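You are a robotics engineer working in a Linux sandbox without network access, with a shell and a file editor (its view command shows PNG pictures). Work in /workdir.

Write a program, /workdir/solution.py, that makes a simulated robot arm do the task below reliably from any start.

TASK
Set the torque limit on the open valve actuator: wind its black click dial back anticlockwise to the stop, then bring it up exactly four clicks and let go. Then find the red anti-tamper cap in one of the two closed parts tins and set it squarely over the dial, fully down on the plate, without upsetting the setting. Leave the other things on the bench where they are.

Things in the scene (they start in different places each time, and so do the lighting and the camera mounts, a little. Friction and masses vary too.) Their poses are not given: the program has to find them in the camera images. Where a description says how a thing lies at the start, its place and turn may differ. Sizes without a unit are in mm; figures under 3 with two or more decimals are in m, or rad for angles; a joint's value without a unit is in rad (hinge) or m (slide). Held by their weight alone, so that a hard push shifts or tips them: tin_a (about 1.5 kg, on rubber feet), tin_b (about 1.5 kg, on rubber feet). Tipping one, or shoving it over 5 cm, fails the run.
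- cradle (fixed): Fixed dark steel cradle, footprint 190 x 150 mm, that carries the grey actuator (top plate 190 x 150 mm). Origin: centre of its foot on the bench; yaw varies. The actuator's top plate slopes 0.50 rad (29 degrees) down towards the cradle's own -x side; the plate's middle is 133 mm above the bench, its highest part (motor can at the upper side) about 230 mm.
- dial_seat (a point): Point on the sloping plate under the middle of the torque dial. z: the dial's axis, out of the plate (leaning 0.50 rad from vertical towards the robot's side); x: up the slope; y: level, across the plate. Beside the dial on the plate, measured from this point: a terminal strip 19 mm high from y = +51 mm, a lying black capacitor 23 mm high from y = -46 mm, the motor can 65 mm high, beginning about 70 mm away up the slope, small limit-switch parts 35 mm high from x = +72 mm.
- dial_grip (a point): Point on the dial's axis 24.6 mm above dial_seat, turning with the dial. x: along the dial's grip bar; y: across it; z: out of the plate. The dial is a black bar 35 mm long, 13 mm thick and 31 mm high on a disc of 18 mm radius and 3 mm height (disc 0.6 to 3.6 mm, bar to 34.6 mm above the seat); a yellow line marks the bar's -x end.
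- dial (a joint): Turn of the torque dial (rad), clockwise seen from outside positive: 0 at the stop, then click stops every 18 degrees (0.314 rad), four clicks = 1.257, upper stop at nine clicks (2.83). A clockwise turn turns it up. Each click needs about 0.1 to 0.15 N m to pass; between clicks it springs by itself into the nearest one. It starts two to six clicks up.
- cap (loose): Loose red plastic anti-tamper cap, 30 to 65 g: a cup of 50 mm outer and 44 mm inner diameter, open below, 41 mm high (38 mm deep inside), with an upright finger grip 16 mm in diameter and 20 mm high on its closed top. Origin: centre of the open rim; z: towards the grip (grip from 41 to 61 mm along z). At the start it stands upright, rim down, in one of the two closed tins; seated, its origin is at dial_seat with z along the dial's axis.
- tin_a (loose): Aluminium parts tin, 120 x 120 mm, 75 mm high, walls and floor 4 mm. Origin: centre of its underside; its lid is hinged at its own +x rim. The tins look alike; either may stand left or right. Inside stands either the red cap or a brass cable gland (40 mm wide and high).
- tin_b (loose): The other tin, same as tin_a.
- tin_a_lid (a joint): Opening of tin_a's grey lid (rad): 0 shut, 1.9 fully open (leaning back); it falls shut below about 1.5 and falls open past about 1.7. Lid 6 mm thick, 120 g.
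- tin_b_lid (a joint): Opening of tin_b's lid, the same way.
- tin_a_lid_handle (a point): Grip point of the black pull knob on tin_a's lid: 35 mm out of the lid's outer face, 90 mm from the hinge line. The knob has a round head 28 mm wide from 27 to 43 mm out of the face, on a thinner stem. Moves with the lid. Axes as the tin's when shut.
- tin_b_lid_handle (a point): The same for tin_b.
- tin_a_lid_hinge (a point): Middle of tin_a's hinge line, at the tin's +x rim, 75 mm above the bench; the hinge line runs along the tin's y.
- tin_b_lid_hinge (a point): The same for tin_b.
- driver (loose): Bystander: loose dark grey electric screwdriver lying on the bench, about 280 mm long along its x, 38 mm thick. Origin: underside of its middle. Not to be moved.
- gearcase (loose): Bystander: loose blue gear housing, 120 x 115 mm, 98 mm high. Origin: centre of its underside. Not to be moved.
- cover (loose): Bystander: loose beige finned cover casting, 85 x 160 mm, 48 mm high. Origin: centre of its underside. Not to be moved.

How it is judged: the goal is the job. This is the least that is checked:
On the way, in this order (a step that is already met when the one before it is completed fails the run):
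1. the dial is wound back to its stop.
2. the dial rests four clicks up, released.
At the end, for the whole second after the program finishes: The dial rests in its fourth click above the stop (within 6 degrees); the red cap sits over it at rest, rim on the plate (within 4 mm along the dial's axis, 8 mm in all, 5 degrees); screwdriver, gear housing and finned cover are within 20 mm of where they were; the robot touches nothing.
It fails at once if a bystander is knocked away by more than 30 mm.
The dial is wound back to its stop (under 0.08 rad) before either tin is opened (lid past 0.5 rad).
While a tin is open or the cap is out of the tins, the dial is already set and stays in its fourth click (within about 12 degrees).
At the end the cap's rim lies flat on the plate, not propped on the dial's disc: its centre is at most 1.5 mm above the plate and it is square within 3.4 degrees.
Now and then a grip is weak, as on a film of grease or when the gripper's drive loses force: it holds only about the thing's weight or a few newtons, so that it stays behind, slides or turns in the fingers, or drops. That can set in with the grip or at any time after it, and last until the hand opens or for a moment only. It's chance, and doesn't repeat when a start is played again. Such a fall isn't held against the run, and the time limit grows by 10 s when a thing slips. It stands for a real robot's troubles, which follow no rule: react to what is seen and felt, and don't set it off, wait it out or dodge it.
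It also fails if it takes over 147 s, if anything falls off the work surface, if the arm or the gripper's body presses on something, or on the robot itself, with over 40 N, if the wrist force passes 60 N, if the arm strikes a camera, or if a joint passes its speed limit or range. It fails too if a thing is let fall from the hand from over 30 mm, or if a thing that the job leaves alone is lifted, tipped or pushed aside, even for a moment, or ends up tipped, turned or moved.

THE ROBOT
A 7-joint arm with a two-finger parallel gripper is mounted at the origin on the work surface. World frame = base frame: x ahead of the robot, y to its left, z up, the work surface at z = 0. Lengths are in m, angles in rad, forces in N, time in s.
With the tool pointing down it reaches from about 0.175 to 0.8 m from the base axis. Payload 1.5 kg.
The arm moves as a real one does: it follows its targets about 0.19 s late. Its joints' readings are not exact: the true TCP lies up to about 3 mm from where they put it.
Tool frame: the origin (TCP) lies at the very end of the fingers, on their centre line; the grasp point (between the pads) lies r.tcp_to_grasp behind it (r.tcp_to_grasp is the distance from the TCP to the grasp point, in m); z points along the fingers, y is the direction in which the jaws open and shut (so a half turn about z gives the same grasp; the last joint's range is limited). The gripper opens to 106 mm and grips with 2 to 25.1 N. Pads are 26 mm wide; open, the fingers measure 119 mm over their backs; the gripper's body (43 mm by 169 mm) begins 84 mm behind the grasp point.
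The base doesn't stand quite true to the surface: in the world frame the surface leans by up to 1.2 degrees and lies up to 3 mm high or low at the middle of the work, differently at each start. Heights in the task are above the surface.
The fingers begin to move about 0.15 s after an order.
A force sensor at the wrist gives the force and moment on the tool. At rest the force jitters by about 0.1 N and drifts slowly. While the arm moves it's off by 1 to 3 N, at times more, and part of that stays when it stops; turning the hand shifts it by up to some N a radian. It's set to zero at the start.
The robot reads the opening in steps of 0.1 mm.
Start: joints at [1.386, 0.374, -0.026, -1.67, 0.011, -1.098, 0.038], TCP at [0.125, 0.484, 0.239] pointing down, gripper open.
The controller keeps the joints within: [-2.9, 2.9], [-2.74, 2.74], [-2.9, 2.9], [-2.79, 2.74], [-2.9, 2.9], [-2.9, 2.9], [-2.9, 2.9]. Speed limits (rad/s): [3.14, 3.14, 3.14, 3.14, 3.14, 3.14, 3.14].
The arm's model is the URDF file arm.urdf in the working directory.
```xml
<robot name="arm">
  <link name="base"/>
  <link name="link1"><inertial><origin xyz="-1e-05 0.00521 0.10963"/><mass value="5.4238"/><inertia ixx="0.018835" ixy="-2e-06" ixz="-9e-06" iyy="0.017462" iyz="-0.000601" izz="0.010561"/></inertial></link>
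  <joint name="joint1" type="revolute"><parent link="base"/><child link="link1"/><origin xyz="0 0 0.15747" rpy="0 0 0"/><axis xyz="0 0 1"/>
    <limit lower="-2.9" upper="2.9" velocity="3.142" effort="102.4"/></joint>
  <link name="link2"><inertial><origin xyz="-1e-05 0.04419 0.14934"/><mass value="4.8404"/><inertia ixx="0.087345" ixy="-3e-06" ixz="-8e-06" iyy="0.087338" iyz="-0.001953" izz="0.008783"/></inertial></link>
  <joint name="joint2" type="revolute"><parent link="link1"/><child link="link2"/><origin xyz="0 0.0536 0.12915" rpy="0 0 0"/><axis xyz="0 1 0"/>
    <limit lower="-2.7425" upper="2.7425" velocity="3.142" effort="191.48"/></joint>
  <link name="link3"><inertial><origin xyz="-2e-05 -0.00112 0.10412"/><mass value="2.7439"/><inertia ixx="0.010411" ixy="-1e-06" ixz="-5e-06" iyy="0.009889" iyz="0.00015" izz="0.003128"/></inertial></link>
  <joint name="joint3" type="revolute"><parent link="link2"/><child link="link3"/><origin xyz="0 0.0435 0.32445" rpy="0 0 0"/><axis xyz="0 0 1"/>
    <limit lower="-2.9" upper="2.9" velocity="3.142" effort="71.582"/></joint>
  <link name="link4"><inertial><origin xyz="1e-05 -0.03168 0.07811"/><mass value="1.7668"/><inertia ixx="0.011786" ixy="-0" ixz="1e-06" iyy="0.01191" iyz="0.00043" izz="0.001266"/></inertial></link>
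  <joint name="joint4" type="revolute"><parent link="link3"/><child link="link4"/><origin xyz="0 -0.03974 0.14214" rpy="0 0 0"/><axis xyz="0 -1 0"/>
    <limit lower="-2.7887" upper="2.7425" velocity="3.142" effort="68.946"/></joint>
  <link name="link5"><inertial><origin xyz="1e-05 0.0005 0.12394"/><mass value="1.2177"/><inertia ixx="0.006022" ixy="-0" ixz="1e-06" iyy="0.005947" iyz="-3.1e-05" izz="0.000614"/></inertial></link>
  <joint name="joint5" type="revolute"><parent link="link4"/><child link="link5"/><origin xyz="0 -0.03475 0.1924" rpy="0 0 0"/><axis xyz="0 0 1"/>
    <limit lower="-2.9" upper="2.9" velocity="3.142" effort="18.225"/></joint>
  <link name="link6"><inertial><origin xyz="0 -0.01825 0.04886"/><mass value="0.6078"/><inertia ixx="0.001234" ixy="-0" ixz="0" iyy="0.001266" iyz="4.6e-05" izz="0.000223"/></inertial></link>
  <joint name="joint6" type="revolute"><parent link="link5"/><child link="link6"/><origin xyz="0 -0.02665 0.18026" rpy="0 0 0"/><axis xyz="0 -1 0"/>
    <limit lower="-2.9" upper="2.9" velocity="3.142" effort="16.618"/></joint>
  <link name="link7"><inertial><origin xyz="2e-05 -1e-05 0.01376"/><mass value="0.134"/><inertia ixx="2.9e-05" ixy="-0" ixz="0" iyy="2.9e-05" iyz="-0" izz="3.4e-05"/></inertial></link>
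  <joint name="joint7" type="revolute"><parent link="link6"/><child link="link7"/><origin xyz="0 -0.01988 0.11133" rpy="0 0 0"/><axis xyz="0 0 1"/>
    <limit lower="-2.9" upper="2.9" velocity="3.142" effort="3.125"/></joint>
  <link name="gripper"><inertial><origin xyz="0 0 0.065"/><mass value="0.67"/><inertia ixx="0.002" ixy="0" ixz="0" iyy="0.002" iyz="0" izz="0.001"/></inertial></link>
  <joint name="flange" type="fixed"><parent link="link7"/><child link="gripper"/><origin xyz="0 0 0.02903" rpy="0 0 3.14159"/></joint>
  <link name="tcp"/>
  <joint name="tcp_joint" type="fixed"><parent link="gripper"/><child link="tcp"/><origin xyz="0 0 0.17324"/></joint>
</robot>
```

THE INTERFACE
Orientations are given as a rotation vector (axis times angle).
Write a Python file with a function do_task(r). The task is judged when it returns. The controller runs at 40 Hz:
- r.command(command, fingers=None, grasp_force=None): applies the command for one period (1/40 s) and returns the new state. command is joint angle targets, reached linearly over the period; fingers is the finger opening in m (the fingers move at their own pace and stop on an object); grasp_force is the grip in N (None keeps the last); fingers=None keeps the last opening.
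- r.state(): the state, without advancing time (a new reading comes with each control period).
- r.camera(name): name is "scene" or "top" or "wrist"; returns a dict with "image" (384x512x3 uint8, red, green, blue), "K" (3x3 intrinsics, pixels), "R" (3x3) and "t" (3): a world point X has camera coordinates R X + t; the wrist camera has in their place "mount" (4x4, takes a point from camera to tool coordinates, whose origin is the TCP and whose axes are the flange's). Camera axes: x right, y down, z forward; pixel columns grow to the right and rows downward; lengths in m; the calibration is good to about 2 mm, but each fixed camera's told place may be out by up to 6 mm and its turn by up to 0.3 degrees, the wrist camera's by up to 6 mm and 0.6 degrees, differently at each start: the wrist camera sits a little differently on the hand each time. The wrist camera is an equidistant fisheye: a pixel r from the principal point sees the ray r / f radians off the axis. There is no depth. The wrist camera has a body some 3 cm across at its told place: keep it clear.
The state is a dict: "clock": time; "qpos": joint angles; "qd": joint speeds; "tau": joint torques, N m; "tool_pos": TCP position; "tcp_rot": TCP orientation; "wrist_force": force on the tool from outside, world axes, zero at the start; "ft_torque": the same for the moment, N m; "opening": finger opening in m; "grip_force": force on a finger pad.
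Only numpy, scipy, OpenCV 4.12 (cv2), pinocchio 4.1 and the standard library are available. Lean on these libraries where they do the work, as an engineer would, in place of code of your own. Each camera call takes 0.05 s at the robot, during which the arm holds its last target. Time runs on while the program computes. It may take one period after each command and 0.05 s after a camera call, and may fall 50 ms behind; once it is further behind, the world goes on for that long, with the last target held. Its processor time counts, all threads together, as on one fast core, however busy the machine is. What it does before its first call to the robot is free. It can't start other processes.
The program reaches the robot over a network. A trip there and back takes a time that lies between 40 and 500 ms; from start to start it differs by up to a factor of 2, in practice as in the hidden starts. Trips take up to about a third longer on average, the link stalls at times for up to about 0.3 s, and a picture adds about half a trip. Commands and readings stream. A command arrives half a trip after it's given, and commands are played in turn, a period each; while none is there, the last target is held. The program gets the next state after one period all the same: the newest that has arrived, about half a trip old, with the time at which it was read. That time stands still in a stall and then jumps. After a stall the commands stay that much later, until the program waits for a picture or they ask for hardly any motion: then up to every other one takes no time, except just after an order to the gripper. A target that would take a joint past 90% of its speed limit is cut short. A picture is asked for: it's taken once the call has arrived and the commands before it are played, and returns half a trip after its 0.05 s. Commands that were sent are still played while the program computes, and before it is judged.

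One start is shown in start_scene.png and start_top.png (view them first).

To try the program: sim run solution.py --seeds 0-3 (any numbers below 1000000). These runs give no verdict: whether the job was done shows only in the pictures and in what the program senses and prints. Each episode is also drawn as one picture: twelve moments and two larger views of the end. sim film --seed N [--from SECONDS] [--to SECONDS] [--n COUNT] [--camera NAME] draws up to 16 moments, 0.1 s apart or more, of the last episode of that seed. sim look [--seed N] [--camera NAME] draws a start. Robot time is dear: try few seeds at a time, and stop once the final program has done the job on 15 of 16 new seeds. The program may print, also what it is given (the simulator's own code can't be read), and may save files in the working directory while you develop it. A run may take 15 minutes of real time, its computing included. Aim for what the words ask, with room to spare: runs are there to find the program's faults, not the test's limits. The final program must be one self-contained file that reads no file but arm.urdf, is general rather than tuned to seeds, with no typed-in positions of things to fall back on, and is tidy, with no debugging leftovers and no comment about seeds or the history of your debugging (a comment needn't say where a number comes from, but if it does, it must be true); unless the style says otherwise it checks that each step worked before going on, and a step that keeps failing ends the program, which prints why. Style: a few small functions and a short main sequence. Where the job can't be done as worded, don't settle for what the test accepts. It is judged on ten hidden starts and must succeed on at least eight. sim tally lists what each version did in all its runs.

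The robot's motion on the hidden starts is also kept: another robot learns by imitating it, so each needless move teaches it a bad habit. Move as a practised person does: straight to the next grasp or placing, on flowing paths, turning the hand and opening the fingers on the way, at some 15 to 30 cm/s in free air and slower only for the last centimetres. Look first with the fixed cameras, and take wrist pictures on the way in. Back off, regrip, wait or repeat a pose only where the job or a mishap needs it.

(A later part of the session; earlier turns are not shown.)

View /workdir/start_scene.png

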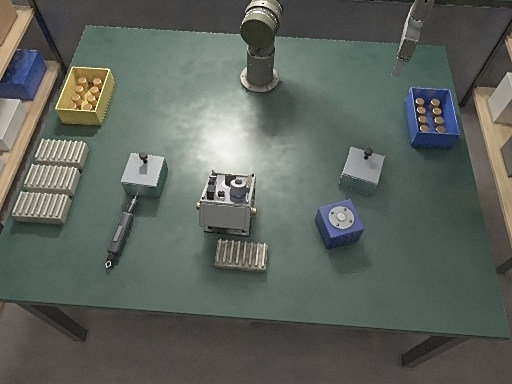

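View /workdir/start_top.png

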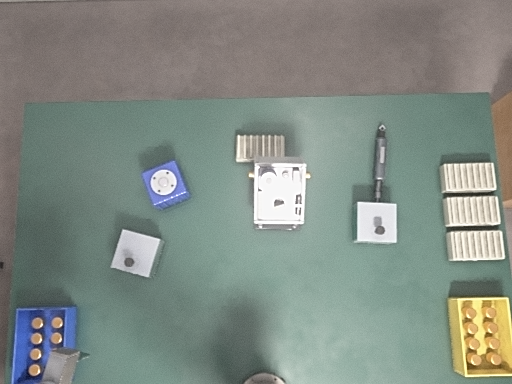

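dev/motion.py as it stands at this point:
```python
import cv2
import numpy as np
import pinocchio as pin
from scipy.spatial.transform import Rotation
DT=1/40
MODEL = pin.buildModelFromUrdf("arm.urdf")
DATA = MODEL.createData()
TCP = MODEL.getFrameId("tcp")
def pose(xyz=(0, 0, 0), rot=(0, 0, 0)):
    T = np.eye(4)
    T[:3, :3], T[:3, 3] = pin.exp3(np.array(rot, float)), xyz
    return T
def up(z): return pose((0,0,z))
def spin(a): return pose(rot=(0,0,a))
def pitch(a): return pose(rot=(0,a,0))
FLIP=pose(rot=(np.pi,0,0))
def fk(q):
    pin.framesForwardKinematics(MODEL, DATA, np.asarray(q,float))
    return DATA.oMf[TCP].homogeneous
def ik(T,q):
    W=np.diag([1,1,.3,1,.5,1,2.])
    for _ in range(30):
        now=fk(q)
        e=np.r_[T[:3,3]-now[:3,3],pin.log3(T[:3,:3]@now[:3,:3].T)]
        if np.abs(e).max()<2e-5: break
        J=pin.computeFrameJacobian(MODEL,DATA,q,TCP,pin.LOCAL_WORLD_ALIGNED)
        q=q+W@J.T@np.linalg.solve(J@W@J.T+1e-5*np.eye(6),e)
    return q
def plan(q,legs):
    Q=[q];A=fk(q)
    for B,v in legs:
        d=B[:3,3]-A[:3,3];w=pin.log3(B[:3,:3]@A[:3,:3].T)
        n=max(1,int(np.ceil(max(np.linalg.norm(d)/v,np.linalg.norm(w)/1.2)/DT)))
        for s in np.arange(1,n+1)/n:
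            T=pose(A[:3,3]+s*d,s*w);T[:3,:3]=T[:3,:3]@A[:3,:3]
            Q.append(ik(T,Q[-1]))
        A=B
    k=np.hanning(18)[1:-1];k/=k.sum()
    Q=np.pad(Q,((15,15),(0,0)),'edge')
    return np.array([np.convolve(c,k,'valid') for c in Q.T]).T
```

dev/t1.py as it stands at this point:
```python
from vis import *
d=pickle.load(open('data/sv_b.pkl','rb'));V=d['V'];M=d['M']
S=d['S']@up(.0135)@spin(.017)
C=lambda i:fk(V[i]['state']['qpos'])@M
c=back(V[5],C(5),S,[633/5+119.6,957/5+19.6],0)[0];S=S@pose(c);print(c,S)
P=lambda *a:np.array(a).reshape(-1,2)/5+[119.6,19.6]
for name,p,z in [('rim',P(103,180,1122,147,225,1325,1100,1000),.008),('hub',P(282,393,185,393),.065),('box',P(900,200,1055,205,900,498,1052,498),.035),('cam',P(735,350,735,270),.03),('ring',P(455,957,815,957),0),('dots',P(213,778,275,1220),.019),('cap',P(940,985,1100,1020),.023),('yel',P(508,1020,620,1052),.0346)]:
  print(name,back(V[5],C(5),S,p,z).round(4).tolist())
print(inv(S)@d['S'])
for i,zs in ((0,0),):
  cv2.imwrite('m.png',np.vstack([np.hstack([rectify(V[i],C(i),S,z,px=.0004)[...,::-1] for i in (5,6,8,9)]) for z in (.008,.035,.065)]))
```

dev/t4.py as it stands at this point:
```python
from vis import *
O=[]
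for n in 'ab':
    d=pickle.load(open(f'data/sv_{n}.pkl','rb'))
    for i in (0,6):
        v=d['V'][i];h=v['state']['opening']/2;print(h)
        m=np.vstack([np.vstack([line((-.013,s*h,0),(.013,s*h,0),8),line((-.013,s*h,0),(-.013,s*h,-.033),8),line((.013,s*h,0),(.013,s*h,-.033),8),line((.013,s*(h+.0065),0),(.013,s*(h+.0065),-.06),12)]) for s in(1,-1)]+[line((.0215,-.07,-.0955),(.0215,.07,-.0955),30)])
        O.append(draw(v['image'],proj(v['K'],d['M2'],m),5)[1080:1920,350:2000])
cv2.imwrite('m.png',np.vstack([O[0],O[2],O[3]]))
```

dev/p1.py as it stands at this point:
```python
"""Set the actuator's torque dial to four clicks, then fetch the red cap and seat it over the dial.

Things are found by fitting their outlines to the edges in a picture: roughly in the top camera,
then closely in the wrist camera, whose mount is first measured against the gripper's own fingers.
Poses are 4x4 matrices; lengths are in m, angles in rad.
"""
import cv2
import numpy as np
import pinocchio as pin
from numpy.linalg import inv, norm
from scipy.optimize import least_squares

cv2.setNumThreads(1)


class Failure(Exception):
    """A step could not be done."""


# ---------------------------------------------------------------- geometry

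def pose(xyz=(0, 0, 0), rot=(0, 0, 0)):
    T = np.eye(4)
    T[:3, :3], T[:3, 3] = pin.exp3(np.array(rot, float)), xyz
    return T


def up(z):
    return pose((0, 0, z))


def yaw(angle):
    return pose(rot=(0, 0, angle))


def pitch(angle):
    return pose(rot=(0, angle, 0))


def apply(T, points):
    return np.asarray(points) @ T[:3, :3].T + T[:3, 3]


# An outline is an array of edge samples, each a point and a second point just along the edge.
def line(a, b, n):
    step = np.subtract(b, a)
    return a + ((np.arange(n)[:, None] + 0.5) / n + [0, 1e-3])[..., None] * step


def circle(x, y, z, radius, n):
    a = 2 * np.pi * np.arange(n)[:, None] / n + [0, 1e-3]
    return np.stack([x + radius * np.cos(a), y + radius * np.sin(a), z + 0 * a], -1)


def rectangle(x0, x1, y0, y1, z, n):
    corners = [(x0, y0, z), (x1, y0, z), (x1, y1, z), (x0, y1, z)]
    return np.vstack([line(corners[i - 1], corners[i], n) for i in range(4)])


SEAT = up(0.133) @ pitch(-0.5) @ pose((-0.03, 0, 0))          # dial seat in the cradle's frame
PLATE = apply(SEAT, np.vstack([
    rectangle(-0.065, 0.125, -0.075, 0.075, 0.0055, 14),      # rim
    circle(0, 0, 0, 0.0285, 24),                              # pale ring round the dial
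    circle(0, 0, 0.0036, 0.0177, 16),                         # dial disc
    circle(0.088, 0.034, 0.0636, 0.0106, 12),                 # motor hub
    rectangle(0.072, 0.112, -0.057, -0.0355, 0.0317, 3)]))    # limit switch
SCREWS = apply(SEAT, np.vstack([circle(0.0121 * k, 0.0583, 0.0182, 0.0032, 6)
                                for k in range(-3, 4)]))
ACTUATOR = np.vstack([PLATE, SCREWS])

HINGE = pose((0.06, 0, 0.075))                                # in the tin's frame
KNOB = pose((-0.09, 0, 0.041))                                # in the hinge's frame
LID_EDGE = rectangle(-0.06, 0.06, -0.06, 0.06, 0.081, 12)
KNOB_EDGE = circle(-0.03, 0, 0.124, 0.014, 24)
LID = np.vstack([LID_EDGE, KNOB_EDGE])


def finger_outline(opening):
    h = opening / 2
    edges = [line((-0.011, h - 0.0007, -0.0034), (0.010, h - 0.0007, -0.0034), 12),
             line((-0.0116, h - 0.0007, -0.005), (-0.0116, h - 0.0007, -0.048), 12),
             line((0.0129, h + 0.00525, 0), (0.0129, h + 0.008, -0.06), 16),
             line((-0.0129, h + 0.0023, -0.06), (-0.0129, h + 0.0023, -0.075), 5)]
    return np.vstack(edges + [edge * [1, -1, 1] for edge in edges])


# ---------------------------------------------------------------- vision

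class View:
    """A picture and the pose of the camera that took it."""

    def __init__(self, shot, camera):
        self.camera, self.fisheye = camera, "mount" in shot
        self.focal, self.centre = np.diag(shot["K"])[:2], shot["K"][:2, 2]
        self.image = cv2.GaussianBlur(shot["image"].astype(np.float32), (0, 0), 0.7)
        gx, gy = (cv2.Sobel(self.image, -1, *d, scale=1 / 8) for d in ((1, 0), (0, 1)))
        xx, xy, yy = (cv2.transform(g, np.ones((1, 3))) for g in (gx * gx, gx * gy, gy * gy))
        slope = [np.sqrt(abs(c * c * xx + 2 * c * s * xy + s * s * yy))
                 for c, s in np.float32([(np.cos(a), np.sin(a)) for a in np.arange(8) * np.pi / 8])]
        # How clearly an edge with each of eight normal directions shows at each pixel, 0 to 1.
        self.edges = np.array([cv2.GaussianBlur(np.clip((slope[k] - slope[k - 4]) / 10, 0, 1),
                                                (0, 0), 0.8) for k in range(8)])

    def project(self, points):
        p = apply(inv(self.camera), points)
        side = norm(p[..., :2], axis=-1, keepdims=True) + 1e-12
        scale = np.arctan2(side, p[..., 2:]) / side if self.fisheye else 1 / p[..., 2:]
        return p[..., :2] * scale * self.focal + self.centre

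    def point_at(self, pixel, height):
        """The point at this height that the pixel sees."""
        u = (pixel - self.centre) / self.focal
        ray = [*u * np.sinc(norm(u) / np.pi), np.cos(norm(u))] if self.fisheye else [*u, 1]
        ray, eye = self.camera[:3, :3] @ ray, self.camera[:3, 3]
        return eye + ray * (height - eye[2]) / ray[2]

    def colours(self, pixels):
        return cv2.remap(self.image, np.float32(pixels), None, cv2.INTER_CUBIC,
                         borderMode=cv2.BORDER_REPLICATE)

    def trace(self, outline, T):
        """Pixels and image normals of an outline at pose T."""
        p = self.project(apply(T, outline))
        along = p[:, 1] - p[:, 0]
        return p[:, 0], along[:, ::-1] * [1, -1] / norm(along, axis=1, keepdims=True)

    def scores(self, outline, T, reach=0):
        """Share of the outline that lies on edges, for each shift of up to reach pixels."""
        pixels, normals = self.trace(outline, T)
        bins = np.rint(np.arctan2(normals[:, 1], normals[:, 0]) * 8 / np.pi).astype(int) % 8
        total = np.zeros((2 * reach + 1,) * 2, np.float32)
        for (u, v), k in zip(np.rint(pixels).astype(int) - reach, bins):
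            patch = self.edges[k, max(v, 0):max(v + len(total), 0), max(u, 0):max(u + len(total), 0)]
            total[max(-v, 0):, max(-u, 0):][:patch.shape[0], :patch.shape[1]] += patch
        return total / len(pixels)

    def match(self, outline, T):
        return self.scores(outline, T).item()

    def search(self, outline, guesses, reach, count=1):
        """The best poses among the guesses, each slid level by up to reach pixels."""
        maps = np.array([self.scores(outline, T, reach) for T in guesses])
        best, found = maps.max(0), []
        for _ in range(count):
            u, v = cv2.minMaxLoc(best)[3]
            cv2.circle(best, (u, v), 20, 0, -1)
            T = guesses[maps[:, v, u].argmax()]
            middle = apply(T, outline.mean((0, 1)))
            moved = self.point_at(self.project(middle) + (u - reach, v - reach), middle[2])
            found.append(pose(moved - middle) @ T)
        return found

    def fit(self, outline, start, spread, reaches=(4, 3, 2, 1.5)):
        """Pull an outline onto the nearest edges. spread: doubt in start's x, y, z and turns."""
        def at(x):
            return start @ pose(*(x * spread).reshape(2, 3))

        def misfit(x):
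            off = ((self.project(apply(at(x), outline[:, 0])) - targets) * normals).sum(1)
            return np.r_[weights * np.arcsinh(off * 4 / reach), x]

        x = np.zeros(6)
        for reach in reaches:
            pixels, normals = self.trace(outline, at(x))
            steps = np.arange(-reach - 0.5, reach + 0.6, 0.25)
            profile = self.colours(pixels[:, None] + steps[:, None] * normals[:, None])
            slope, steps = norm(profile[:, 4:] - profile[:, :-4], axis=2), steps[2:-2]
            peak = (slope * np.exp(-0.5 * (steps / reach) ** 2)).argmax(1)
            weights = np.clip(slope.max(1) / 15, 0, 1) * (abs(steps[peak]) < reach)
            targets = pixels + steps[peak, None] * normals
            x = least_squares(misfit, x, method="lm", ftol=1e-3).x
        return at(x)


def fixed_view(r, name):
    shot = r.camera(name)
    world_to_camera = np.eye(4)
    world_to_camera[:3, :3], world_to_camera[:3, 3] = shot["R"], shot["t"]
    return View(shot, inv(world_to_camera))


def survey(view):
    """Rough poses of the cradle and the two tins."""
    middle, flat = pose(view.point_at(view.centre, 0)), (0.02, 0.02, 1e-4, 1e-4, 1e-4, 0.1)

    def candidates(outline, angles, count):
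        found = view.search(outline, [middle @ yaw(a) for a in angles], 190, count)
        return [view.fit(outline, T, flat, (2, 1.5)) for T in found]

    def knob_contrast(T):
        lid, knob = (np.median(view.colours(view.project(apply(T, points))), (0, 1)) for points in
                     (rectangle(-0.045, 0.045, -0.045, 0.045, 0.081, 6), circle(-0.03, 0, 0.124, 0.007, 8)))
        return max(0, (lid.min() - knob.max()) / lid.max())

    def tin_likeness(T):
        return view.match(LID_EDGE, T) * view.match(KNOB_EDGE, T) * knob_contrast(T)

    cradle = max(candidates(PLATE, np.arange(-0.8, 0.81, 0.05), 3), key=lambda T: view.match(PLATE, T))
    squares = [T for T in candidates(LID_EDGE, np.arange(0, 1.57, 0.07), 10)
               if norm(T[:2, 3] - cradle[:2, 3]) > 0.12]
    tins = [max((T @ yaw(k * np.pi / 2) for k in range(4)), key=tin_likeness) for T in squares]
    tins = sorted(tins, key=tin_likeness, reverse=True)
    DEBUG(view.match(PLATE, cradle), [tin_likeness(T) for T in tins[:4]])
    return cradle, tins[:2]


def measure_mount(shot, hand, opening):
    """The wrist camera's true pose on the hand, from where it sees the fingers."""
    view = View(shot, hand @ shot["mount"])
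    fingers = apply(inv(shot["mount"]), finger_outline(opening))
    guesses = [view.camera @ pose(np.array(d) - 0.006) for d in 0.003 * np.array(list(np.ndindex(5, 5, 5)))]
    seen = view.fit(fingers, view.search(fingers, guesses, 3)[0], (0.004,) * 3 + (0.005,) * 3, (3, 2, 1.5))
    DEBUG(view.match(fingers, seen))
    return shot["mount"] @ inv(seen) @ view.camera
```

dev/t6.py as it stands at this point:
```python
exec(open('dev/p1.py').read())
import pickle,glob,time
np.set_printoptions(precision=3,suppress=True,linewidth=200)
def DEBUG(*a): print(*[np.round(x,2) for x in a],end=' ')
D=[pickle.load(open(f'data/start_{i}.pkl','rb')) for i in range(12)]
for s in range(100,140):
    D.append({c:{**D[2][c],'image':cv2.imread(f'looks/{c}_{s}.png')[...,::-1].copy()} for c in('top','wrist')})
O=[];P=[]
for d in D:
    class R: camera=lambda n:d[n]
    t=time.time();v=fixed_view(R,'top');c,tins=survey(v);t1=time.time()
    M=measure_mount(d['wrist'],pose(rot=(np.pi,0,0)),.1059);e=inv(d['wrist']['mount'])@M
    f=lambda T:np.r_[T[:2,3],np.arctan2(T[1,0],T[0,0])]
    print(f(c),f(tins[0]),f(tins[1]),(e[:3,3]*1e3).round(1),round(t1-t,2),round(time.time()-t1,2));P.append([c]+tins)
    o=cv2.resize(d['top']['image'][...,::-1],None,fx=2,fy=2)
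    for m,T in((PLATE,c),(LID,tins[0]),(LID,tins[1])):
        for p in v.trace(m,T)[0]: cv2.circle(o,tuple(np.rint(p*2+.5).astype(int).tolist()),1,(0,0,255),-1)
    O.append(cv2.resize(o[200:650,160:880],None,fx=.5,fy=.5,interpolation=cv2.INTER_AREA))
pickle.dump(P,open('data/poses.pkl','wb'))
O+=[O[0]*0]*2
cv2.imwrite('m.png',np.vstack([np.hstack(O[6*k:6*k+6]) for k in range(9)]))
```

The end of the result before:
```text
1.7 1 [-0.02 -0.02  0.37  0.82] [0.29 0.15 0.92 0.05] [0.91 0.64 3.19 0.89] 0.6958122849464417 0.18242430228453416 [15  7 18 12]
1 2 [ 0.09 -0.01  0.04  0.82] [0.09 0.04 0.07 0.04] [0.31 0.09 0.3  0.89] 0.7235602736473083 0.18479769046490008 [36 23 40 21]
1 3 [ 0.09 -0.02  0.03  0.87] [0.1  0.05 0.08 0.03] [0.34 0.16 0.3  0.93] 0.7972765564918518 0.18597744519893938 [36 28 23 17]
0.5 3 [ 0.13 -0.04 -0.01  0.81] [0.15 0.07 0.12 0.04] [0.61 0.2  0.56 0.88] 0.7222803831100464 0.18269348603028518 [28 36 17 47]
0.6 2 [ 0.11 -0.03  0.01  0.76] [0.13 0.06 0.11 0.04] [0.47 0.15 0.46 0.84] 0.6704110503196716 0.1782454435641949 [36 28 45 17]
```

```bash
cd /workdir; cat > dev/t9.py <<'E'
exec(open('dev/p1.py').read())
import pickle,time
np.set_printoptions(precision=4,suppress=True,linewidth=200)
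from motion import fk
d=pickle.load(open('data/sv_b.pkl','rb'));L=d['log']
o=np.array([[s['clock'],s['opening'],s['grip_force'],q[6],s['qpos'][6]] for q,s in L]);i=np.argmax(o[:,1]<.105);print(o[i-20:i+50:3])
def DEBUG(*a):pass
# lid geometry
for n in 'ab':
  d=pickle.load(open(f'data/sv_{n}.pkl','rb'));V=d['V'];H=lambda i:fk(V[i]['state']['qpos'])
  M=measure_mount(V[0],H(0),.1059);O=[]
  for i in (1,2):
    v=View(V[i],H(i)@M);T=v.search(LID,[d['tin']@up(z)@yaw(a) for z in(-.006,0,.006) for a in(-.05,0,.05)],25)[0]
    T=v.fit(LID_EDGE,T,(.01,.01,.006,.01,.01,.05));K=v.fit(KNOB_EDGE,T,(.003,.003,.003,1e-5,1e-5,1e-5));print(T[:3,3],T[:3,2],(inv(T)@K)[:3,3],v.match(LID,T))
  for i in (3,4,5,6,7,8,9):
    v=View(V[i],H(i)@M);G=d['S2']@inv(SEAT);C=v.search(ACTUATOR,[up(z)@G for z in(-.008,-.004,0,.004)],15)[0]
    C=v.fit(ACTUATOR,C,(.01,.01,.01,.015,.015,.05));print(i,(C@SEAT)[:3,3],C[:3,2],C[2,3],round(v.match(ACTUATOR,C),2))
    if i==3:
      o=cv2.resize(V[i]['image'][...,::-1],None,fx=6,fy=6,interpolation=cv2.INTER_CUBIC)
      T2=v.fit(LID,v.search(LID,[T],8)[0],(.003,.003,.003,.01,.01,.02))
      for p in v.trace(np.vstack([LID,rectangle(-.06,.06,-.06,.06,0,12),rectangle(-.06,.06,-.06,.06,.075,12)]),T2)[0]: cv2.circle(o,tuple(np.rint(p*6+2.5).astype(int).tolist()),2,(0,0,255),-1)
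      cv2.imwrite(f'm{n}.png',o[850:1700,100:950])
cv2.imwrite('m.png',np.hstack([cv2.imread('ma.png'),cv2.imread('mb.png')]))
E
PYTHONPATH=dev python3 dev/t9.py
```

View /workdir/m.png

```text
Traceback (most recent call last):
  File "/workdir/dev/t9.py", line 1, in <module>
    exec(open('dev/p1.py').read())
    ~~~~^^^^^^^^^^^^^^^^^^^^^^^^^^
  File "<string>", line 7, in <module>
ModuleNotFoundError: No module named 'cv2'
```

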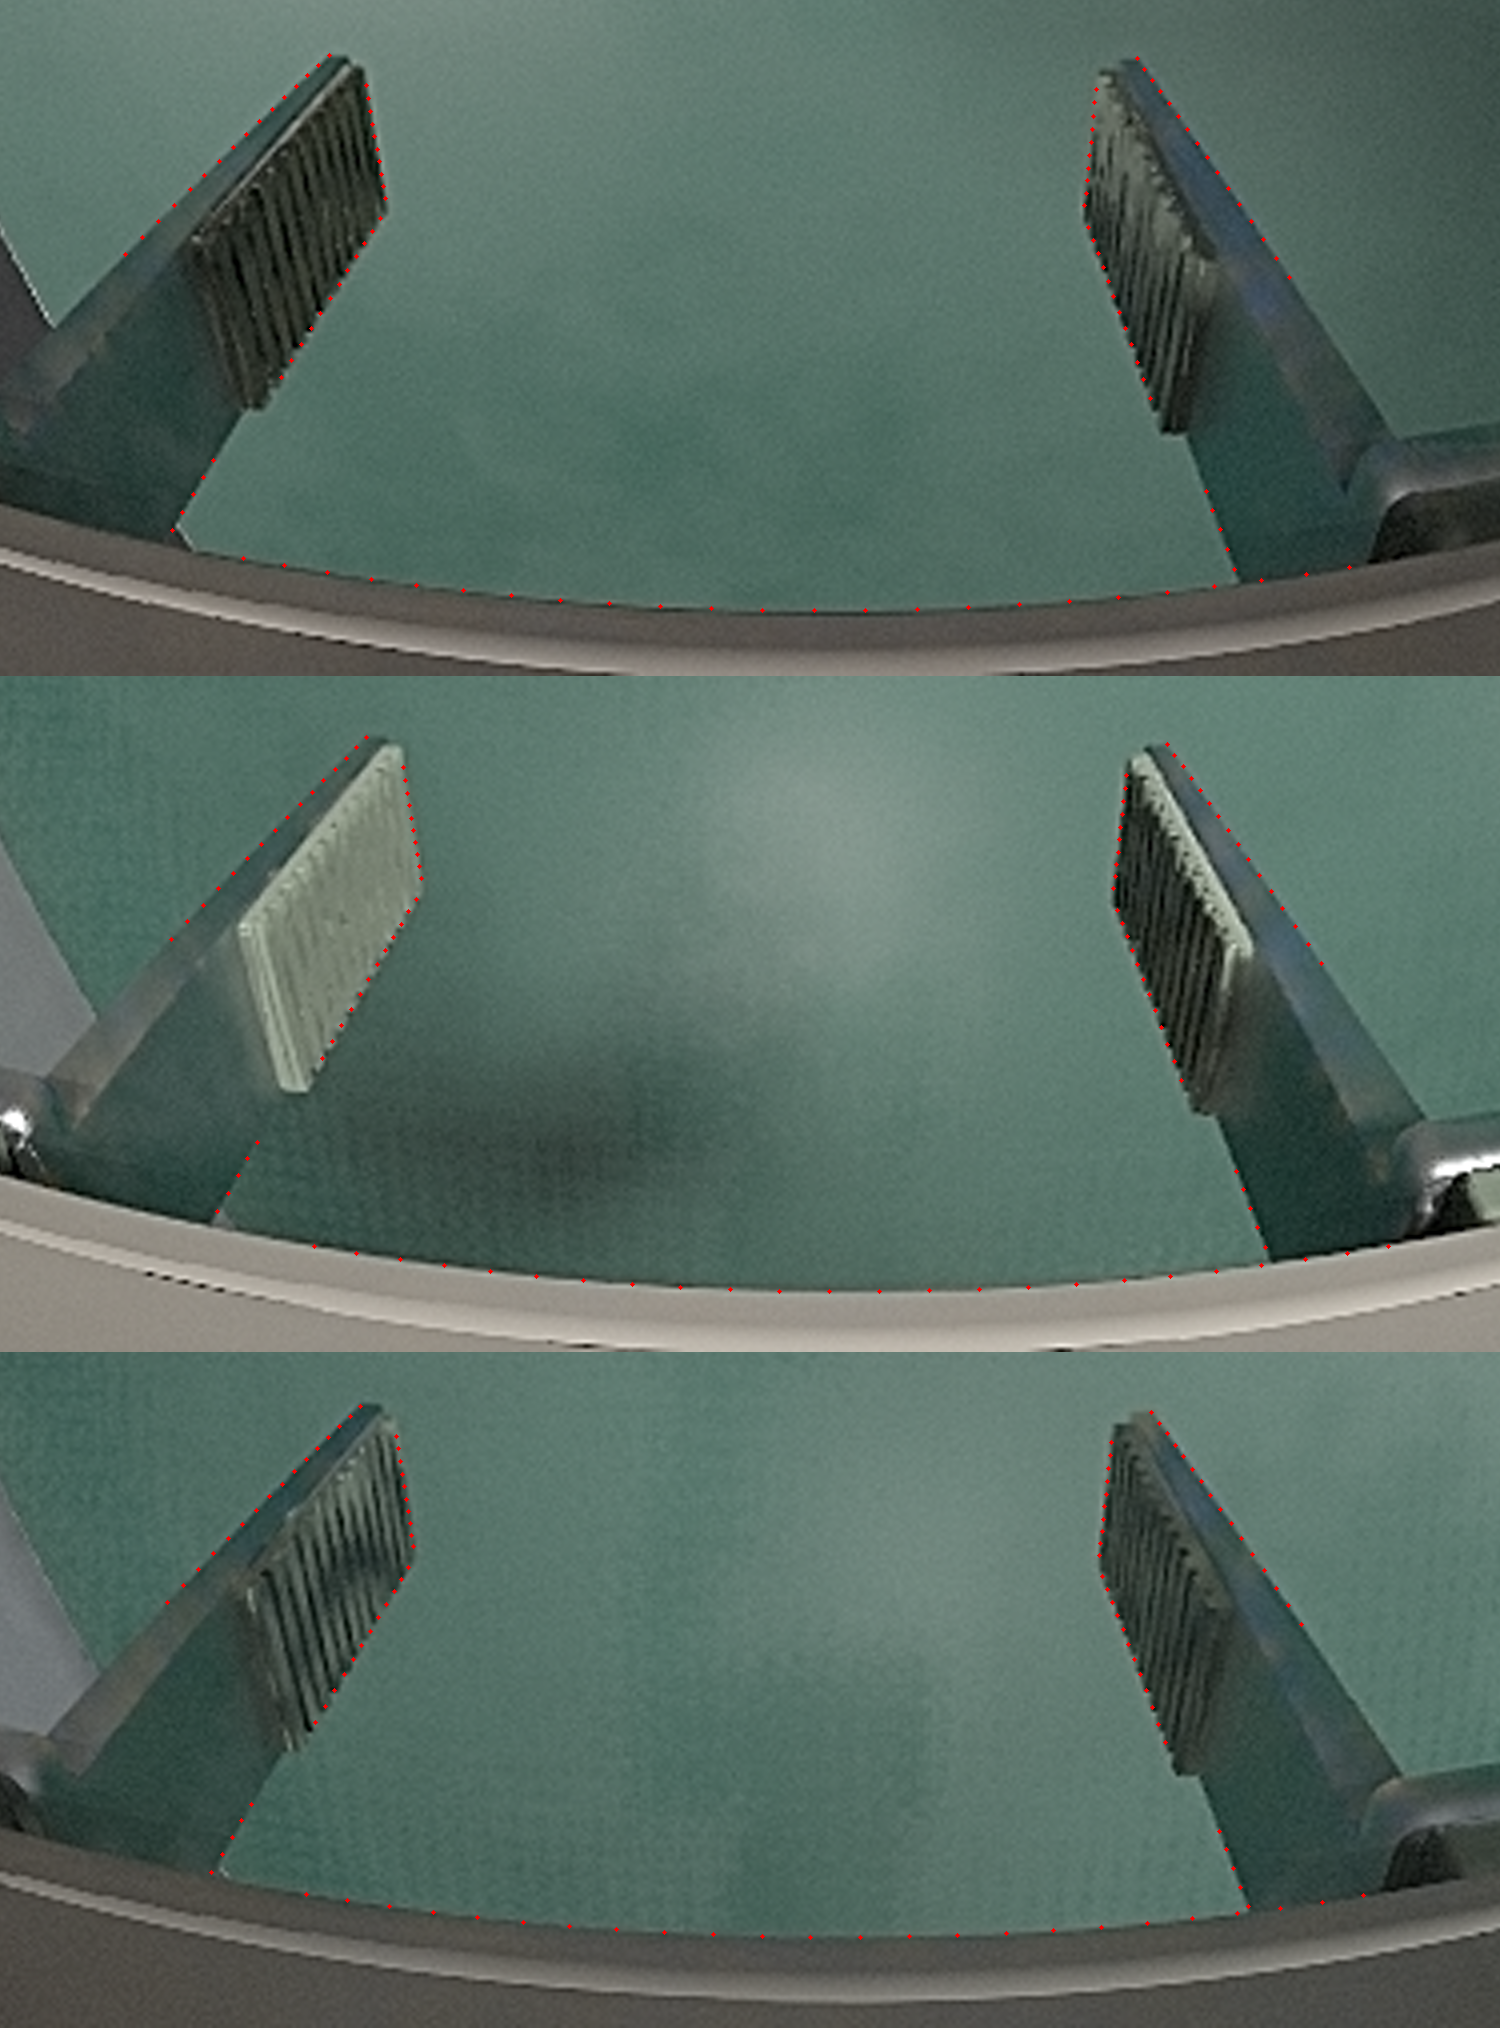

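```bash
cd /workdir; python3 - <<'E'
s=open('dev/p1.py').read()
s=s.replace('''        self.image = cv2.GaussianBlur(shot["image"].astype(np.float32), (0, 0), 0.7)
''','''        self.rgb = cv2.GaussianBlur(shot["image"].astype(np.float32), (0, 0), 0.7)
        self.image = cv2.transform(self.rgb, CONTRAST)
''')
s=s.replace('''class View:
''','''CONTRAST = np.array([[0.4, 0.4, 0.4], [-3, 3, 0], [0, 1.5, -1.5]])   # brightness, stressed hues


class View:
''')
s=s.replace('''    def colours(self, pixels):
        return cv2.remap(self.image, np.float32(pixels), None, cv2.INTER_CUBIC,
                         borderMode=cv2.BORDER_REPLICATE)
''','''    def colours(self, points):
        return sample(self.rgb, self.project(points))
''').replace("profile = self.colours(pixels","profile = sample(self.image, pixels")
s=s.replace('''class View:
''','''def sample(image, pixels):
    return cv2.remap(image, np.float32(pixels), None, cv2.INTER_CUBIC, borderMode=cv2.BORDER_REPLICATE)


class View:
''')
s=s.replace('''    return np.vstack(edges + [edge * [1, -1, 1] for edge in edges])''','''    body = line((0.0204, -0.025, -0.1034), (0.0204, 0.05, -0.1034), 30)
    return np.vstack([body] + edges + [edge * [1, -1, 1] for edge in edges])''')
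s=s.replace("cv2.circle(best, (u, v), 20, 0, -1)","cv2.circle(best, (u, v), 6, 0, -1)")
a=s.index('def survey');s=s[:a]+'''def tin_likeness(view, T):
    """How much the picture shows a grey lid with a dark knob at pose T."""
    lid, knob = (np.median(view.colours(apply(T, points)), (0, 1)) for points in
                 (rectangle(-0.045, 0.045, -0.045, 0.045, 0.081, 6), circle(-0.03, 0, 0.12, 0.005, 8)))
    contrast = np.clip((lid.min() - knob.max()) / lid.max(), 0.05, 0.3)
    return contrast * view.scores(LID, T, 3).max() ** 3


def survey(top, scene):
    """Rough poses of the cradle and the two tins."""
    middle = pose(top.point_at(top.centre, 0))

    def candidates(outline, angles, count):
        found = top.search(outline, [middle @ yaw(a) for a in angles], 190, count)
        return [top.fit(outline, T, (0.02, 0.02, 0, 0, 0, 0.1), (2, 1.5)) for T in found]

    cradle = max(candidates(PLATE, np.arange(-0.8, 0.81, 0.05), 3), key=lambda T: top.match(PLATE, T))
    squares = [T @ yaw(k * np.pi / 2) for T in candidates(LID_EDGE, np.arange(0, 1.57, 0.07), 24)
               for k in range(4)]
    found = [cradle]
    for T in sorted(squares, key=lambda T: -tin_likeness(top, T) - tin_likeness(scene, T)):
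        if all(norm(T[:2, 3] - other[:2, 3]) > 0.12 for other in found):
            found.append(T)
    DEBUG(top.match(PLATE, cradle), [100*tin_likeness(v,T) for T in found[1:4] for v in (top,scene)])
    return cradle, found[1:3]


def measure_mount(shot, hand, opening):
    """The wrist camera's true pose on the hand, from where it sees the fingers."""
    view = View(shot, hand @ shot["mount"])
    fingers = apply(inv(shot["mount"]), finger_outline(opening))
    guesses = [view.camera @ pose(0.002 * np.array(d) - 0.006) for d in np.ndindex(7, 7, 7)]
    seen = view.fit(fingers, view.search(fingers, guesses, 3)[0], (0.004,) * 3 + (0.005,) * 3)
    DEBUG(view.match(fingers, seen))
    return shot["mount"] @ inv(seen) @ view.camera
'''
open('dev/p1.py','w').write(s)
s=open('dev/t6.py').read()
s=s.replace("range(12)]","range(14)]").replace("for c in('top','wrist')})","for c in('top','wrist')});D[-1]['scene']=D[-1]['top']").replace("survey(v)","survey(v,fixed_view(R,'scene'))").replace("O+=[O[0]*0]*2","")
open('dev/t6.py','w').write(s)
E
python3 dev/t6.py; python3 dev/t9.py
```

View /workdir/m.png

```text
0.79 [25.7  11.11 21.58  8.92  0.49  3.87] 0.85 [ 0.643 -0.094 -0.394] [ 0.433 -0.266  0.007] [ 0.514  0.308 -0.514] [-4.6 -3.2  1.4] 0.46 0.18
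0.72 [22.77 13.03 22.64  6.88  4.01  0.22] 0.91 [ 0.518 -0.014 -0.196] [ 0.403 -0.361  0.302] [0.49  0.259 0.209] [ 2.1 -1.7  0.6] 0.41 0.18
0.79 [23.43 16.37 23.88 14.62  5.71  1.56] 0.91 [0.601 0.002 0.086] [0.539 0.241 0.461] [ 0.512 -0.249  0.608] [-1.8 -3.6 -1.4] 0.42 0.18
0.76 [25.56 13.54 22.41 13.61  1.53  1.82] 0.9 [0.565 0.054 0.073] [ 0.41  -0.266 -0.059] [0.471 0.382 0.012] [-2.4  0.1  2.9] 0.39 0.17
0.71 [24.56 13.8  24.1  10.37  3.8   0.24] 0.85 [ 0.454 -0.056  0.317] [ 0.433 -0.273  0.13 ] [0.478 0.411 0.107] [-2.   3.  -3.9] 0.4 0.18
0.83 [19.98 14.86 20.68 13.86  2.11  1.18] 0.84 [ 0.479  0.075 -0.328] [ 0.595  0.269 -0.275] [ 0.506 -0.332  0.566] [-3.   5.3 -0.6] 0.39 0.18
0.63 [21.31 14.43 23.95  4.57  3.44  0.44] 0.89 [ 0.633 -0.127 -0.095] [ 0.37  -0.258  0.538] [0.464 0.276 0.154] [-3.8 -0.9  4.3] 0.41 0.18
0.79 [24.25 12.26 22.52 13.45  1.84  0.96] 0.91 [ 0.586 -0.03   0.217] [ 0.444 -0.316 -0.052] [0.413 0.439 0.482] [-0.2  0.5  1.5] 0.4 0.18
0.75 [22.35 12.8  22.33 11.06  1.88  1.33] 0.89 [0.512 0.002 0.232] [ 0.43  -0.26  -0.227] [0.384 0.415 0.355] [ 0.8 -1.3  1.4] 0.38 0.18
0.81 [21.51 14.61 22.83 12.85  1.59  1.63] 0.82 [ 0.513 -0.151  0.024] [0.433 0.257 0.027] [ 0.417 -0.327 -0.311] [-3.8 -0.8  2.4] 0.38 0.18
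0.84 [22.4  11.88 18.68 13.49  1.79  1.2 ] 0.87 [0.538 0.12  0.089] [ 0.531 -0.363  0.113] [0.412 0.366 0.319] [ 1.6 -2.  -3.2] 0.37 0.18
0.81 [24.35 16.25 21.45  9.9   0.38  3.91] 0.92 [ 0.597  0.047 -0.369] [ 0.519  0.275 -0.82 ] [ 0.374 -0.406  0.201] [-2.5 -3.4 -2.7] 0.39 0.18
0.78 [25.39 13.68 11.06 12.31  1.55  1.84] 0.84 [ 0.518 -0.161  0.288] [ 0.463  0.222 -0.17 ] [ 0.413 -0.377 -0.06 ] [-1.6 -3.5 -2.3] 0.41 0.18
0.85 [22.21 13.03  6.38 12.85  1.84  1.75] 0.81 [ 0.51  -0.023  0.353] [ 0.383 -0.369  0.001] [ 0.397  0.386 -0.009] [1.5 4.4 1. ] 0.38 0.17
0.71 [24.46 24.46 23.6  23.6   2.94  2.94] 0.83 [ 0.609  0.096 -0.04 ] [ 0.574  0.301 -0.284] [ 0.56  -0.196  0.858] [-1.3 -3.4  0.1] 0.42 0.19
0.85 [25.27 25.27 20.36 20.36  2.16  2.16] 0.88 [0.497 0.003 0.103] [0.437 0.282 0.449] [ 0.548 -0.411 -0.767] [-1.7 -2.2  1.5] 0.4 0.18
0.82 [23.66 23.66 20.07 20.07  1.99  1.99] 0.83 [ 0.611 -0.053  0.121] [0.481 0.199 0.069] [ 0.499 -0.292  0.208] [-0.7  3.8 -4.2] 0.41 0.18
0.84 [25.37 25.37 23.66 23.66  3.11  3.11] 0.91 [ 0.596 -0.008  0.328] [0.509 0.405 0.037] [ 0.427 -0.411  0.368] [-4.8 -1.6 -0.7] 0.43 0.18
0.84 [24.83 24.83 21.99 21.99  2.05  2.05] 0.85 [ 0.598  0.019 -0.293] [0.434 0.287 0.217] [ 0.476 -0.332 -0.124] [ 0.4 -2.9  1.1] 0.42 0.17
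0.8 [22.83 22.83 21.87 21.87  1.93  1.93] 0.86 [ 0.645  0.125 -0.   ] [0.479 0.288 0.409] [ 0.496 -0.44   0.014] [-6.8  0.8  1.5] 0.4 0.19
0.81 [24.31 24.31 12.88 12.88  2.53  2.53] 0.85 [0.495 0.014 0.019] [ 0.517 -0.293 -0.481] [0.502 0.312 0.095] [-2.6  0.3  2.8] 0.42 0.18
0.71 [26.32 26.32 24.37 24.37  5.41  5.41] 0.87 [ 0.491 -0.05   0.211] [ 0.462  0.25  -0.424] [ 0.387 -0.378  0.265] [-3.7  0.2 -1.7] 0.42 0.18
0.82 [22.33 22.33 20.92 20.92  1.96  1.96] 0.9 [ 0.517 -0.056  0.1  ] [ 0.409 -0.261  0.265] [ 0.548  0.293 -0.523] [-1.3 -2.6 -3.6] 0.42 0.18
0.77 [24.09 24.09 22.89 22.89  4.    4.  ] 0.89 [0.618 0.068 0.079] [0.423 0.266 0.223] [ 0.527 -0.208  0.152] [-6.8  1.2  1.8] 0.43 0.18
0.78 [23.61 23.61 21.18 21.18  1.94  1.94] 0.88 [ 0.499 -0.026 -0.086] [ 0.437  0.238 -0.713] [ 0.615 -0.234  0.736] [-1.5 -4.1  2.4] 0.44 0.18
0.82 [22.68 22.68 22.46 22.46  3.99  3.99] 0.87 [ 0.504 -0.035  0.197] [ 0.531  0.237 -0.285] [ 0.422 -0.299 -0.354] [-2.5 -2.2  0.8] 0.45 0.18
0.79 [23.16 23.16 22.51 22.51  2.18  2.18] 0.87 [ 0.575  0.061 -0.203] [ 0.408  0.216 -0.116] [ 0.384 -0.33  -0.389] [-5.   0.4  1.8] 0.41 0.18
0.7 [23.33 23.33 22.86 22.86  3.4   3.4 ] 0.87 [ 0.533  0.061 -0.132] [0.509 0.368 0.342] [ 0.53  -0.302 -0.261] [-1.3  5.   1.8] 0.44 0.19
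0.8 [22.17 22.17 20.48 20.48  2.24  2.24] 0.9 [ 0.516 -0.043  0.042] [0.486 0.251 0.081] [ 0.439 -0.439 -0.728] [-2.  -1.3 -3.2] 0.45 0.19
0.81 [20.66 20.66 20.41 20.41  2.07  2.07] 0.9 [ 0.593 -0.088  0.294] [ 0.488  0.256 -0.462] [ 0.449 -0.298 -0.243] [-1.5  3.7 -4.4] 0.42 0.18
0.82 [20.89 20.89  8.31  8.31  1.99  1.99] 0.81 [ 0.534 -0.037  0.4  ] [ 0.422 -0.397  0.049] [0.401 0.374 0.035] [1.6 4.2 0.9] 0.41 0.18
0.79 [22.73 22.73 21.36 21.36  2.16  2.16] 0.84 [ 0.47   0.039 -0.265] [0.407 0.418 0.791] [ 0.407 -0.424 -0.084] [-1.2  3.7 -4.1] 0.41 0.18
0.82 [22.91 22.91 22.21 22.21  8.1   8.1 ] 0.81 [ 0.499 -0.128  0.221] [ 0.541 -0.382  0.721] [0.396 0.31  0.397] [ 0.3  2.2 -1.5] 0.41 0.18
0.72 [20.62 20.62 20.45 20.45  5.67  5.67] 0.93 [ 0.531 -0.076  0.389] [0.543 0.29  0.313] [ 0.492 -0.317  0.324] [-2.6 -4.9  1.3] 0.45 0.19
0.72 [24.35 24.35 21.64 21.64  3.29  3.29] 0.88 [ 0.608 -0.04   0.153] [ 0.406  0.234 -0.377] [ 0.607 -0.252  0.314] [ 1.1  0.9 -0.6] 0.42 0.18
0.81 [21.34 21.34 20.36 20.36  5.74  5.74] 0.9 [ 0.604 -0.006 -0.101] [ 0.436  0.407 -0.054] [ 0.452 -0.424  0.014] [-5.1  2.9  3.3] 0.41 0.18
0.71 [20.03 20.03 19.88 19.88  1.77  1.77] 0.84 [ 0.516 -0.157 -0.086] [0.526 0.188 0.22 ] [ 0.571 -0.394 -0.57 ] [-3.  -0.9 -3.2] 0.39 0.18
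0.79 [22.68 22.68 22.   22.    1.63  1.63] 0.9 [ 0.583 -0.098  0.33 ] [ 0.476 -0.368 -0.729] [ 0.582  0.255 -0.052] [-0.9 -1.6  2.5] 0.39 0.17
0.76 [23.21 23.21  8.02  8.02  1.96  1.96] 0.84 [ 0.512 -0.184  0.351] [ 0.45   0.197 -0.144] [ 0.414 -0.414 -0.042] [-1.7 -3.4 -2.3] 0.39 0.18
0.81 [20.62 20.62 17.58 17.58  2.64  2.64] 0.92 [ 0.528 -0.047 -0.05 ] [ 0.469  0.195 -0.247] [ 0.4   -0.412  0.23 ] [-4.5  1.   1.1] 0.42 0.18
0.76 [23.93 23.93 22.05 22.05  2.02  2.02] 0.91 [0.589 0.074 0.427] [0.374 0.34  0.417] [ 0.47  -0.328 -0.588] [ 0.4 -1.3 -0.3] 0.42 0.18
0.78 [22.75 22.75 20.79 20.79  1.91  1.91] 0.9 [ 0.557 -0.083  0.148] [ 0.379 -0.289 -0.523] [0.507 0.209 0.198] [-0.8 -0.8 -2.2] 0.44 0.16
0.74 [23.82 23.82 22.37 22.37  5.56  5.56] 0.92 [ 0.606 -0.055 -0.054] [0.357 0.345 0.137] [ 0.554 -0.287  0.406] [-5.6  4.2  1.8] 0.4 0.17
0.7 [25.53 25.53 21.45 21.45  2.2   2.2 ] 0.84 [ 0.58  -0.037  0.36 ] [0.571 0.224 0.026] [ 0.518 -0.436 -0.147] [ 0.2 -0.5 -2.3] 0.44 0.19
0.83 [23.   23.   18.91 18.91  2.3   2.3 ] 0.88 [ 0.452 -0.094 -0.079] [ 0.4   -0.425 -0.074] [0.385 0.414 0.454] [-6.4 -2.2 -1.1] 0.42 0.18
0.85 [24.52 24.52 21.49 21.49  4.21  4.21] 0.89 [ 0.567  0.004 -0.265] [0.39  0.378 0.508] [ 0.43  -0.4   -0.013] [ 0.4  2.4 -0.3] 0.42 0.18
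0.79 [23.54 23.54 21.88 21.88  2.3   2.3 ] 0.87 [ 0.492 -0.077  0.184] [0.405 0.232 0.035] [ 0.494 -0.414  0.204] [-4.2  0.6  2.4] 0.41 0.17
0.83 [24.43 24.43 22.08 22.08  5.14  5.14] 0.9 [ 0.476 -0.109  0.094] [0.489 0.232 0.465] [ 0.403 -0.395 -0.152] [-1.7  2.3  3.6] 0.43 0.18
0.8 [20.37 20.37 15.52 15.52  4.33  4.33] 0.82 [0.639 0.023 0.338] [0.47  0.426 0.114] [ 0.49  -0.397  0.4  ] [ 1.9  3.7 -1.6] 0.42 0.18
0.82 [24.44 24.44 22.05 22.05  2.92  2.92] 0.88 [ 0.58  -0.048  0.407] [ 0.61  -0.26  -0.408] [0.33  0.309 0.311] [ 0.   0.8 -5.1] 0.44 0.19
0.73 [22.52 22.52 21.18 21.18  5.51  5.51] 0.89 [ 0.547 -0.03   0.206] [ 0.617 -0.214  0.411] [ 0.45   0.373 -0.192] [ 2.5  2.7 -1.8] 0.43 0.18
0.77 [23.27 23.27 21.41 21.41  1.97  1.97] 0.89 [ 0.575 -0.016  0.301] [ 0.368  0.336 -0.084] [ 0.411 -0.364  0.375] [-3.7  5.4  1.4] 0.44 0.19
0.76 [24.68 24.68 24.24 24.24  1.81  1.81] 0.89 [0.54  0.056 0.063] [ 0.456  0.308 -0.334] [ 0.433 -0.256  0.066] [4.4 2.2 1.5] 0.4 0.18
0.78 [21.85 21.85 21.59 21.59  2.05  2.05] 0.92 [ 0.529  0.046 -0.11 ] [ 0.481 -0.259  0.261] [ 0.547  0.366 -0.11 ] [ 1.3 -2.4  2. ] 0.43 0.18
[[10.3417  0.1059  0.     -0.2923 -0.2663]
 [10.85    0.1059  0.     -0.2923 -0.2922]
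 [10.925   0.1059  0.     -0.2903 -0.2923]
 [11.      0.1059  0.     -0.2755 -0.2923]
 [11.075   0.1059  0.     -0.2358 -0.2923]
 [11.1583  0.1059  0.     -0.1712 -0.2923]
 [11.2333  0.1059  0.     -0.0937 -0.2923]
 [11.3     0.1011  0.     -0.0142 -0.2921]
 [11.3667  0.0888  0.      0.0653 -0.2874]
 [11.3917  0.0836  0.      0.1449 -0.2854]
 [11.4667  0.0673  0.      0.2245 -0.2735]
 [11.5917  0.0437  0.      0.3041 -0.2147]
 [11.6333  0.0415  0.      0.3838 -0.1837]
 [11.7083  0.0403  0.      0.4635 -0.1182]
 [11.8167  0.04    0.      0.5432 -0.0118]
 [11.9     0.04    0.      0.623   0.0743]
 [11.975   0.04    0.      0.7021  0.153 ]
 [12.05    0.04    0.      0.773   0.2322]
 [12.1167  0.04    0.      0.822   0.3028]
 [12.1917  0.04    0.      0.8443  0.3824]
 [12.2167  0.04    0.      0.849   0.4089]
 [12.2833  0.04    0.      0.8491  0.4798]
 [12.4167  0.04    0.      0.8491  0.6208]
 [12.475   0.04    0.      0.8491  0.6795]]
[ 0.4959  0.2505 -0.0011] [-0.0033  0.0074  1.    ] [ 0.0015 -0.0007  0.0003] 0.8883056640625
[ 0.4966  0.2506 -0.0028] [-0.0105  0.0113  0.9999] [ 0.0002 -0.001  -0.0044] 0.85257887840271
3 [ 0.4974 -0.0189  0.1202] [ 0.0078 -0.0032  1.    ] 0.0013968366006349164 0.85
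4 [ 0.497  -0.0167  0.1206] [ 0.014  -0.0014  0.9999] 0.001668876196119304 0.82
5 [ 0.4971 -0.0171  0.1205] [ 0.0113 -0.0024  0.9999] 0.001569492066831486 0.8
6 [ 0.4975 -0.0173  0.1224] [ 0.0119 -0.0114  0.9999] 0.0034023761408150236 0.69
7 [ 0.4969 -0.0173  0.1224] [ 0.0154 -0.0092  0.9998] 0.0033436522120182536 0.7
8 [ 0.4944 -0.0189  0.1209] [0.0208 0.0076 0.9998] 0.001831956500547247 0.79
9 [ 0.4974 -0.0159  0.1214] [ 0.0105 -0.0108  0.9999] 0.0024430392217793433 0.82
[0.532  0.2418 0.0014] [-0.002 -0.006  1.   ] [-0.0009 -0.0005 -0.0039] 0.8932749629020691
[ 0.5323  0.243  -0.0013] [-0.0045 -0.0106  0.9999] [-0.0025 -0.0001 -0.0069] 0.9053429365158081
3 [ 0.5691 -0.0006  0.1178] [-0.0088 -0.0229  0.9997] -0.0005417416512328592 0.84
4 [0.5692 0.0001 0.1179] [-0.0063 -0.0177  0.9998] -0.0005168886235108356 0.86
5 [0.5687 0.     0.1183] [-0.0054 -0.0212  0.9998] -0.00013316908748003449 0.85
6 [0.5686 0.0007 0.1185] [-0.0085 -0.026   0.9996] 0.00015522768890055487 0.73
7 [0.5694 0.0003 0.1195] [-0.0063 -0.0187  0.9998] 0.0011487095185269839 0.73
8 [ 0.5672 -0.0011  0.1181] [-0.004  -0.0142  0.9999] -0.0003311015088561034 0.76
9 [0.5688 0.0023 0.1185] [-0.004  -0.0271  0.9996] 8.394520409317816e-05 0.79
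```

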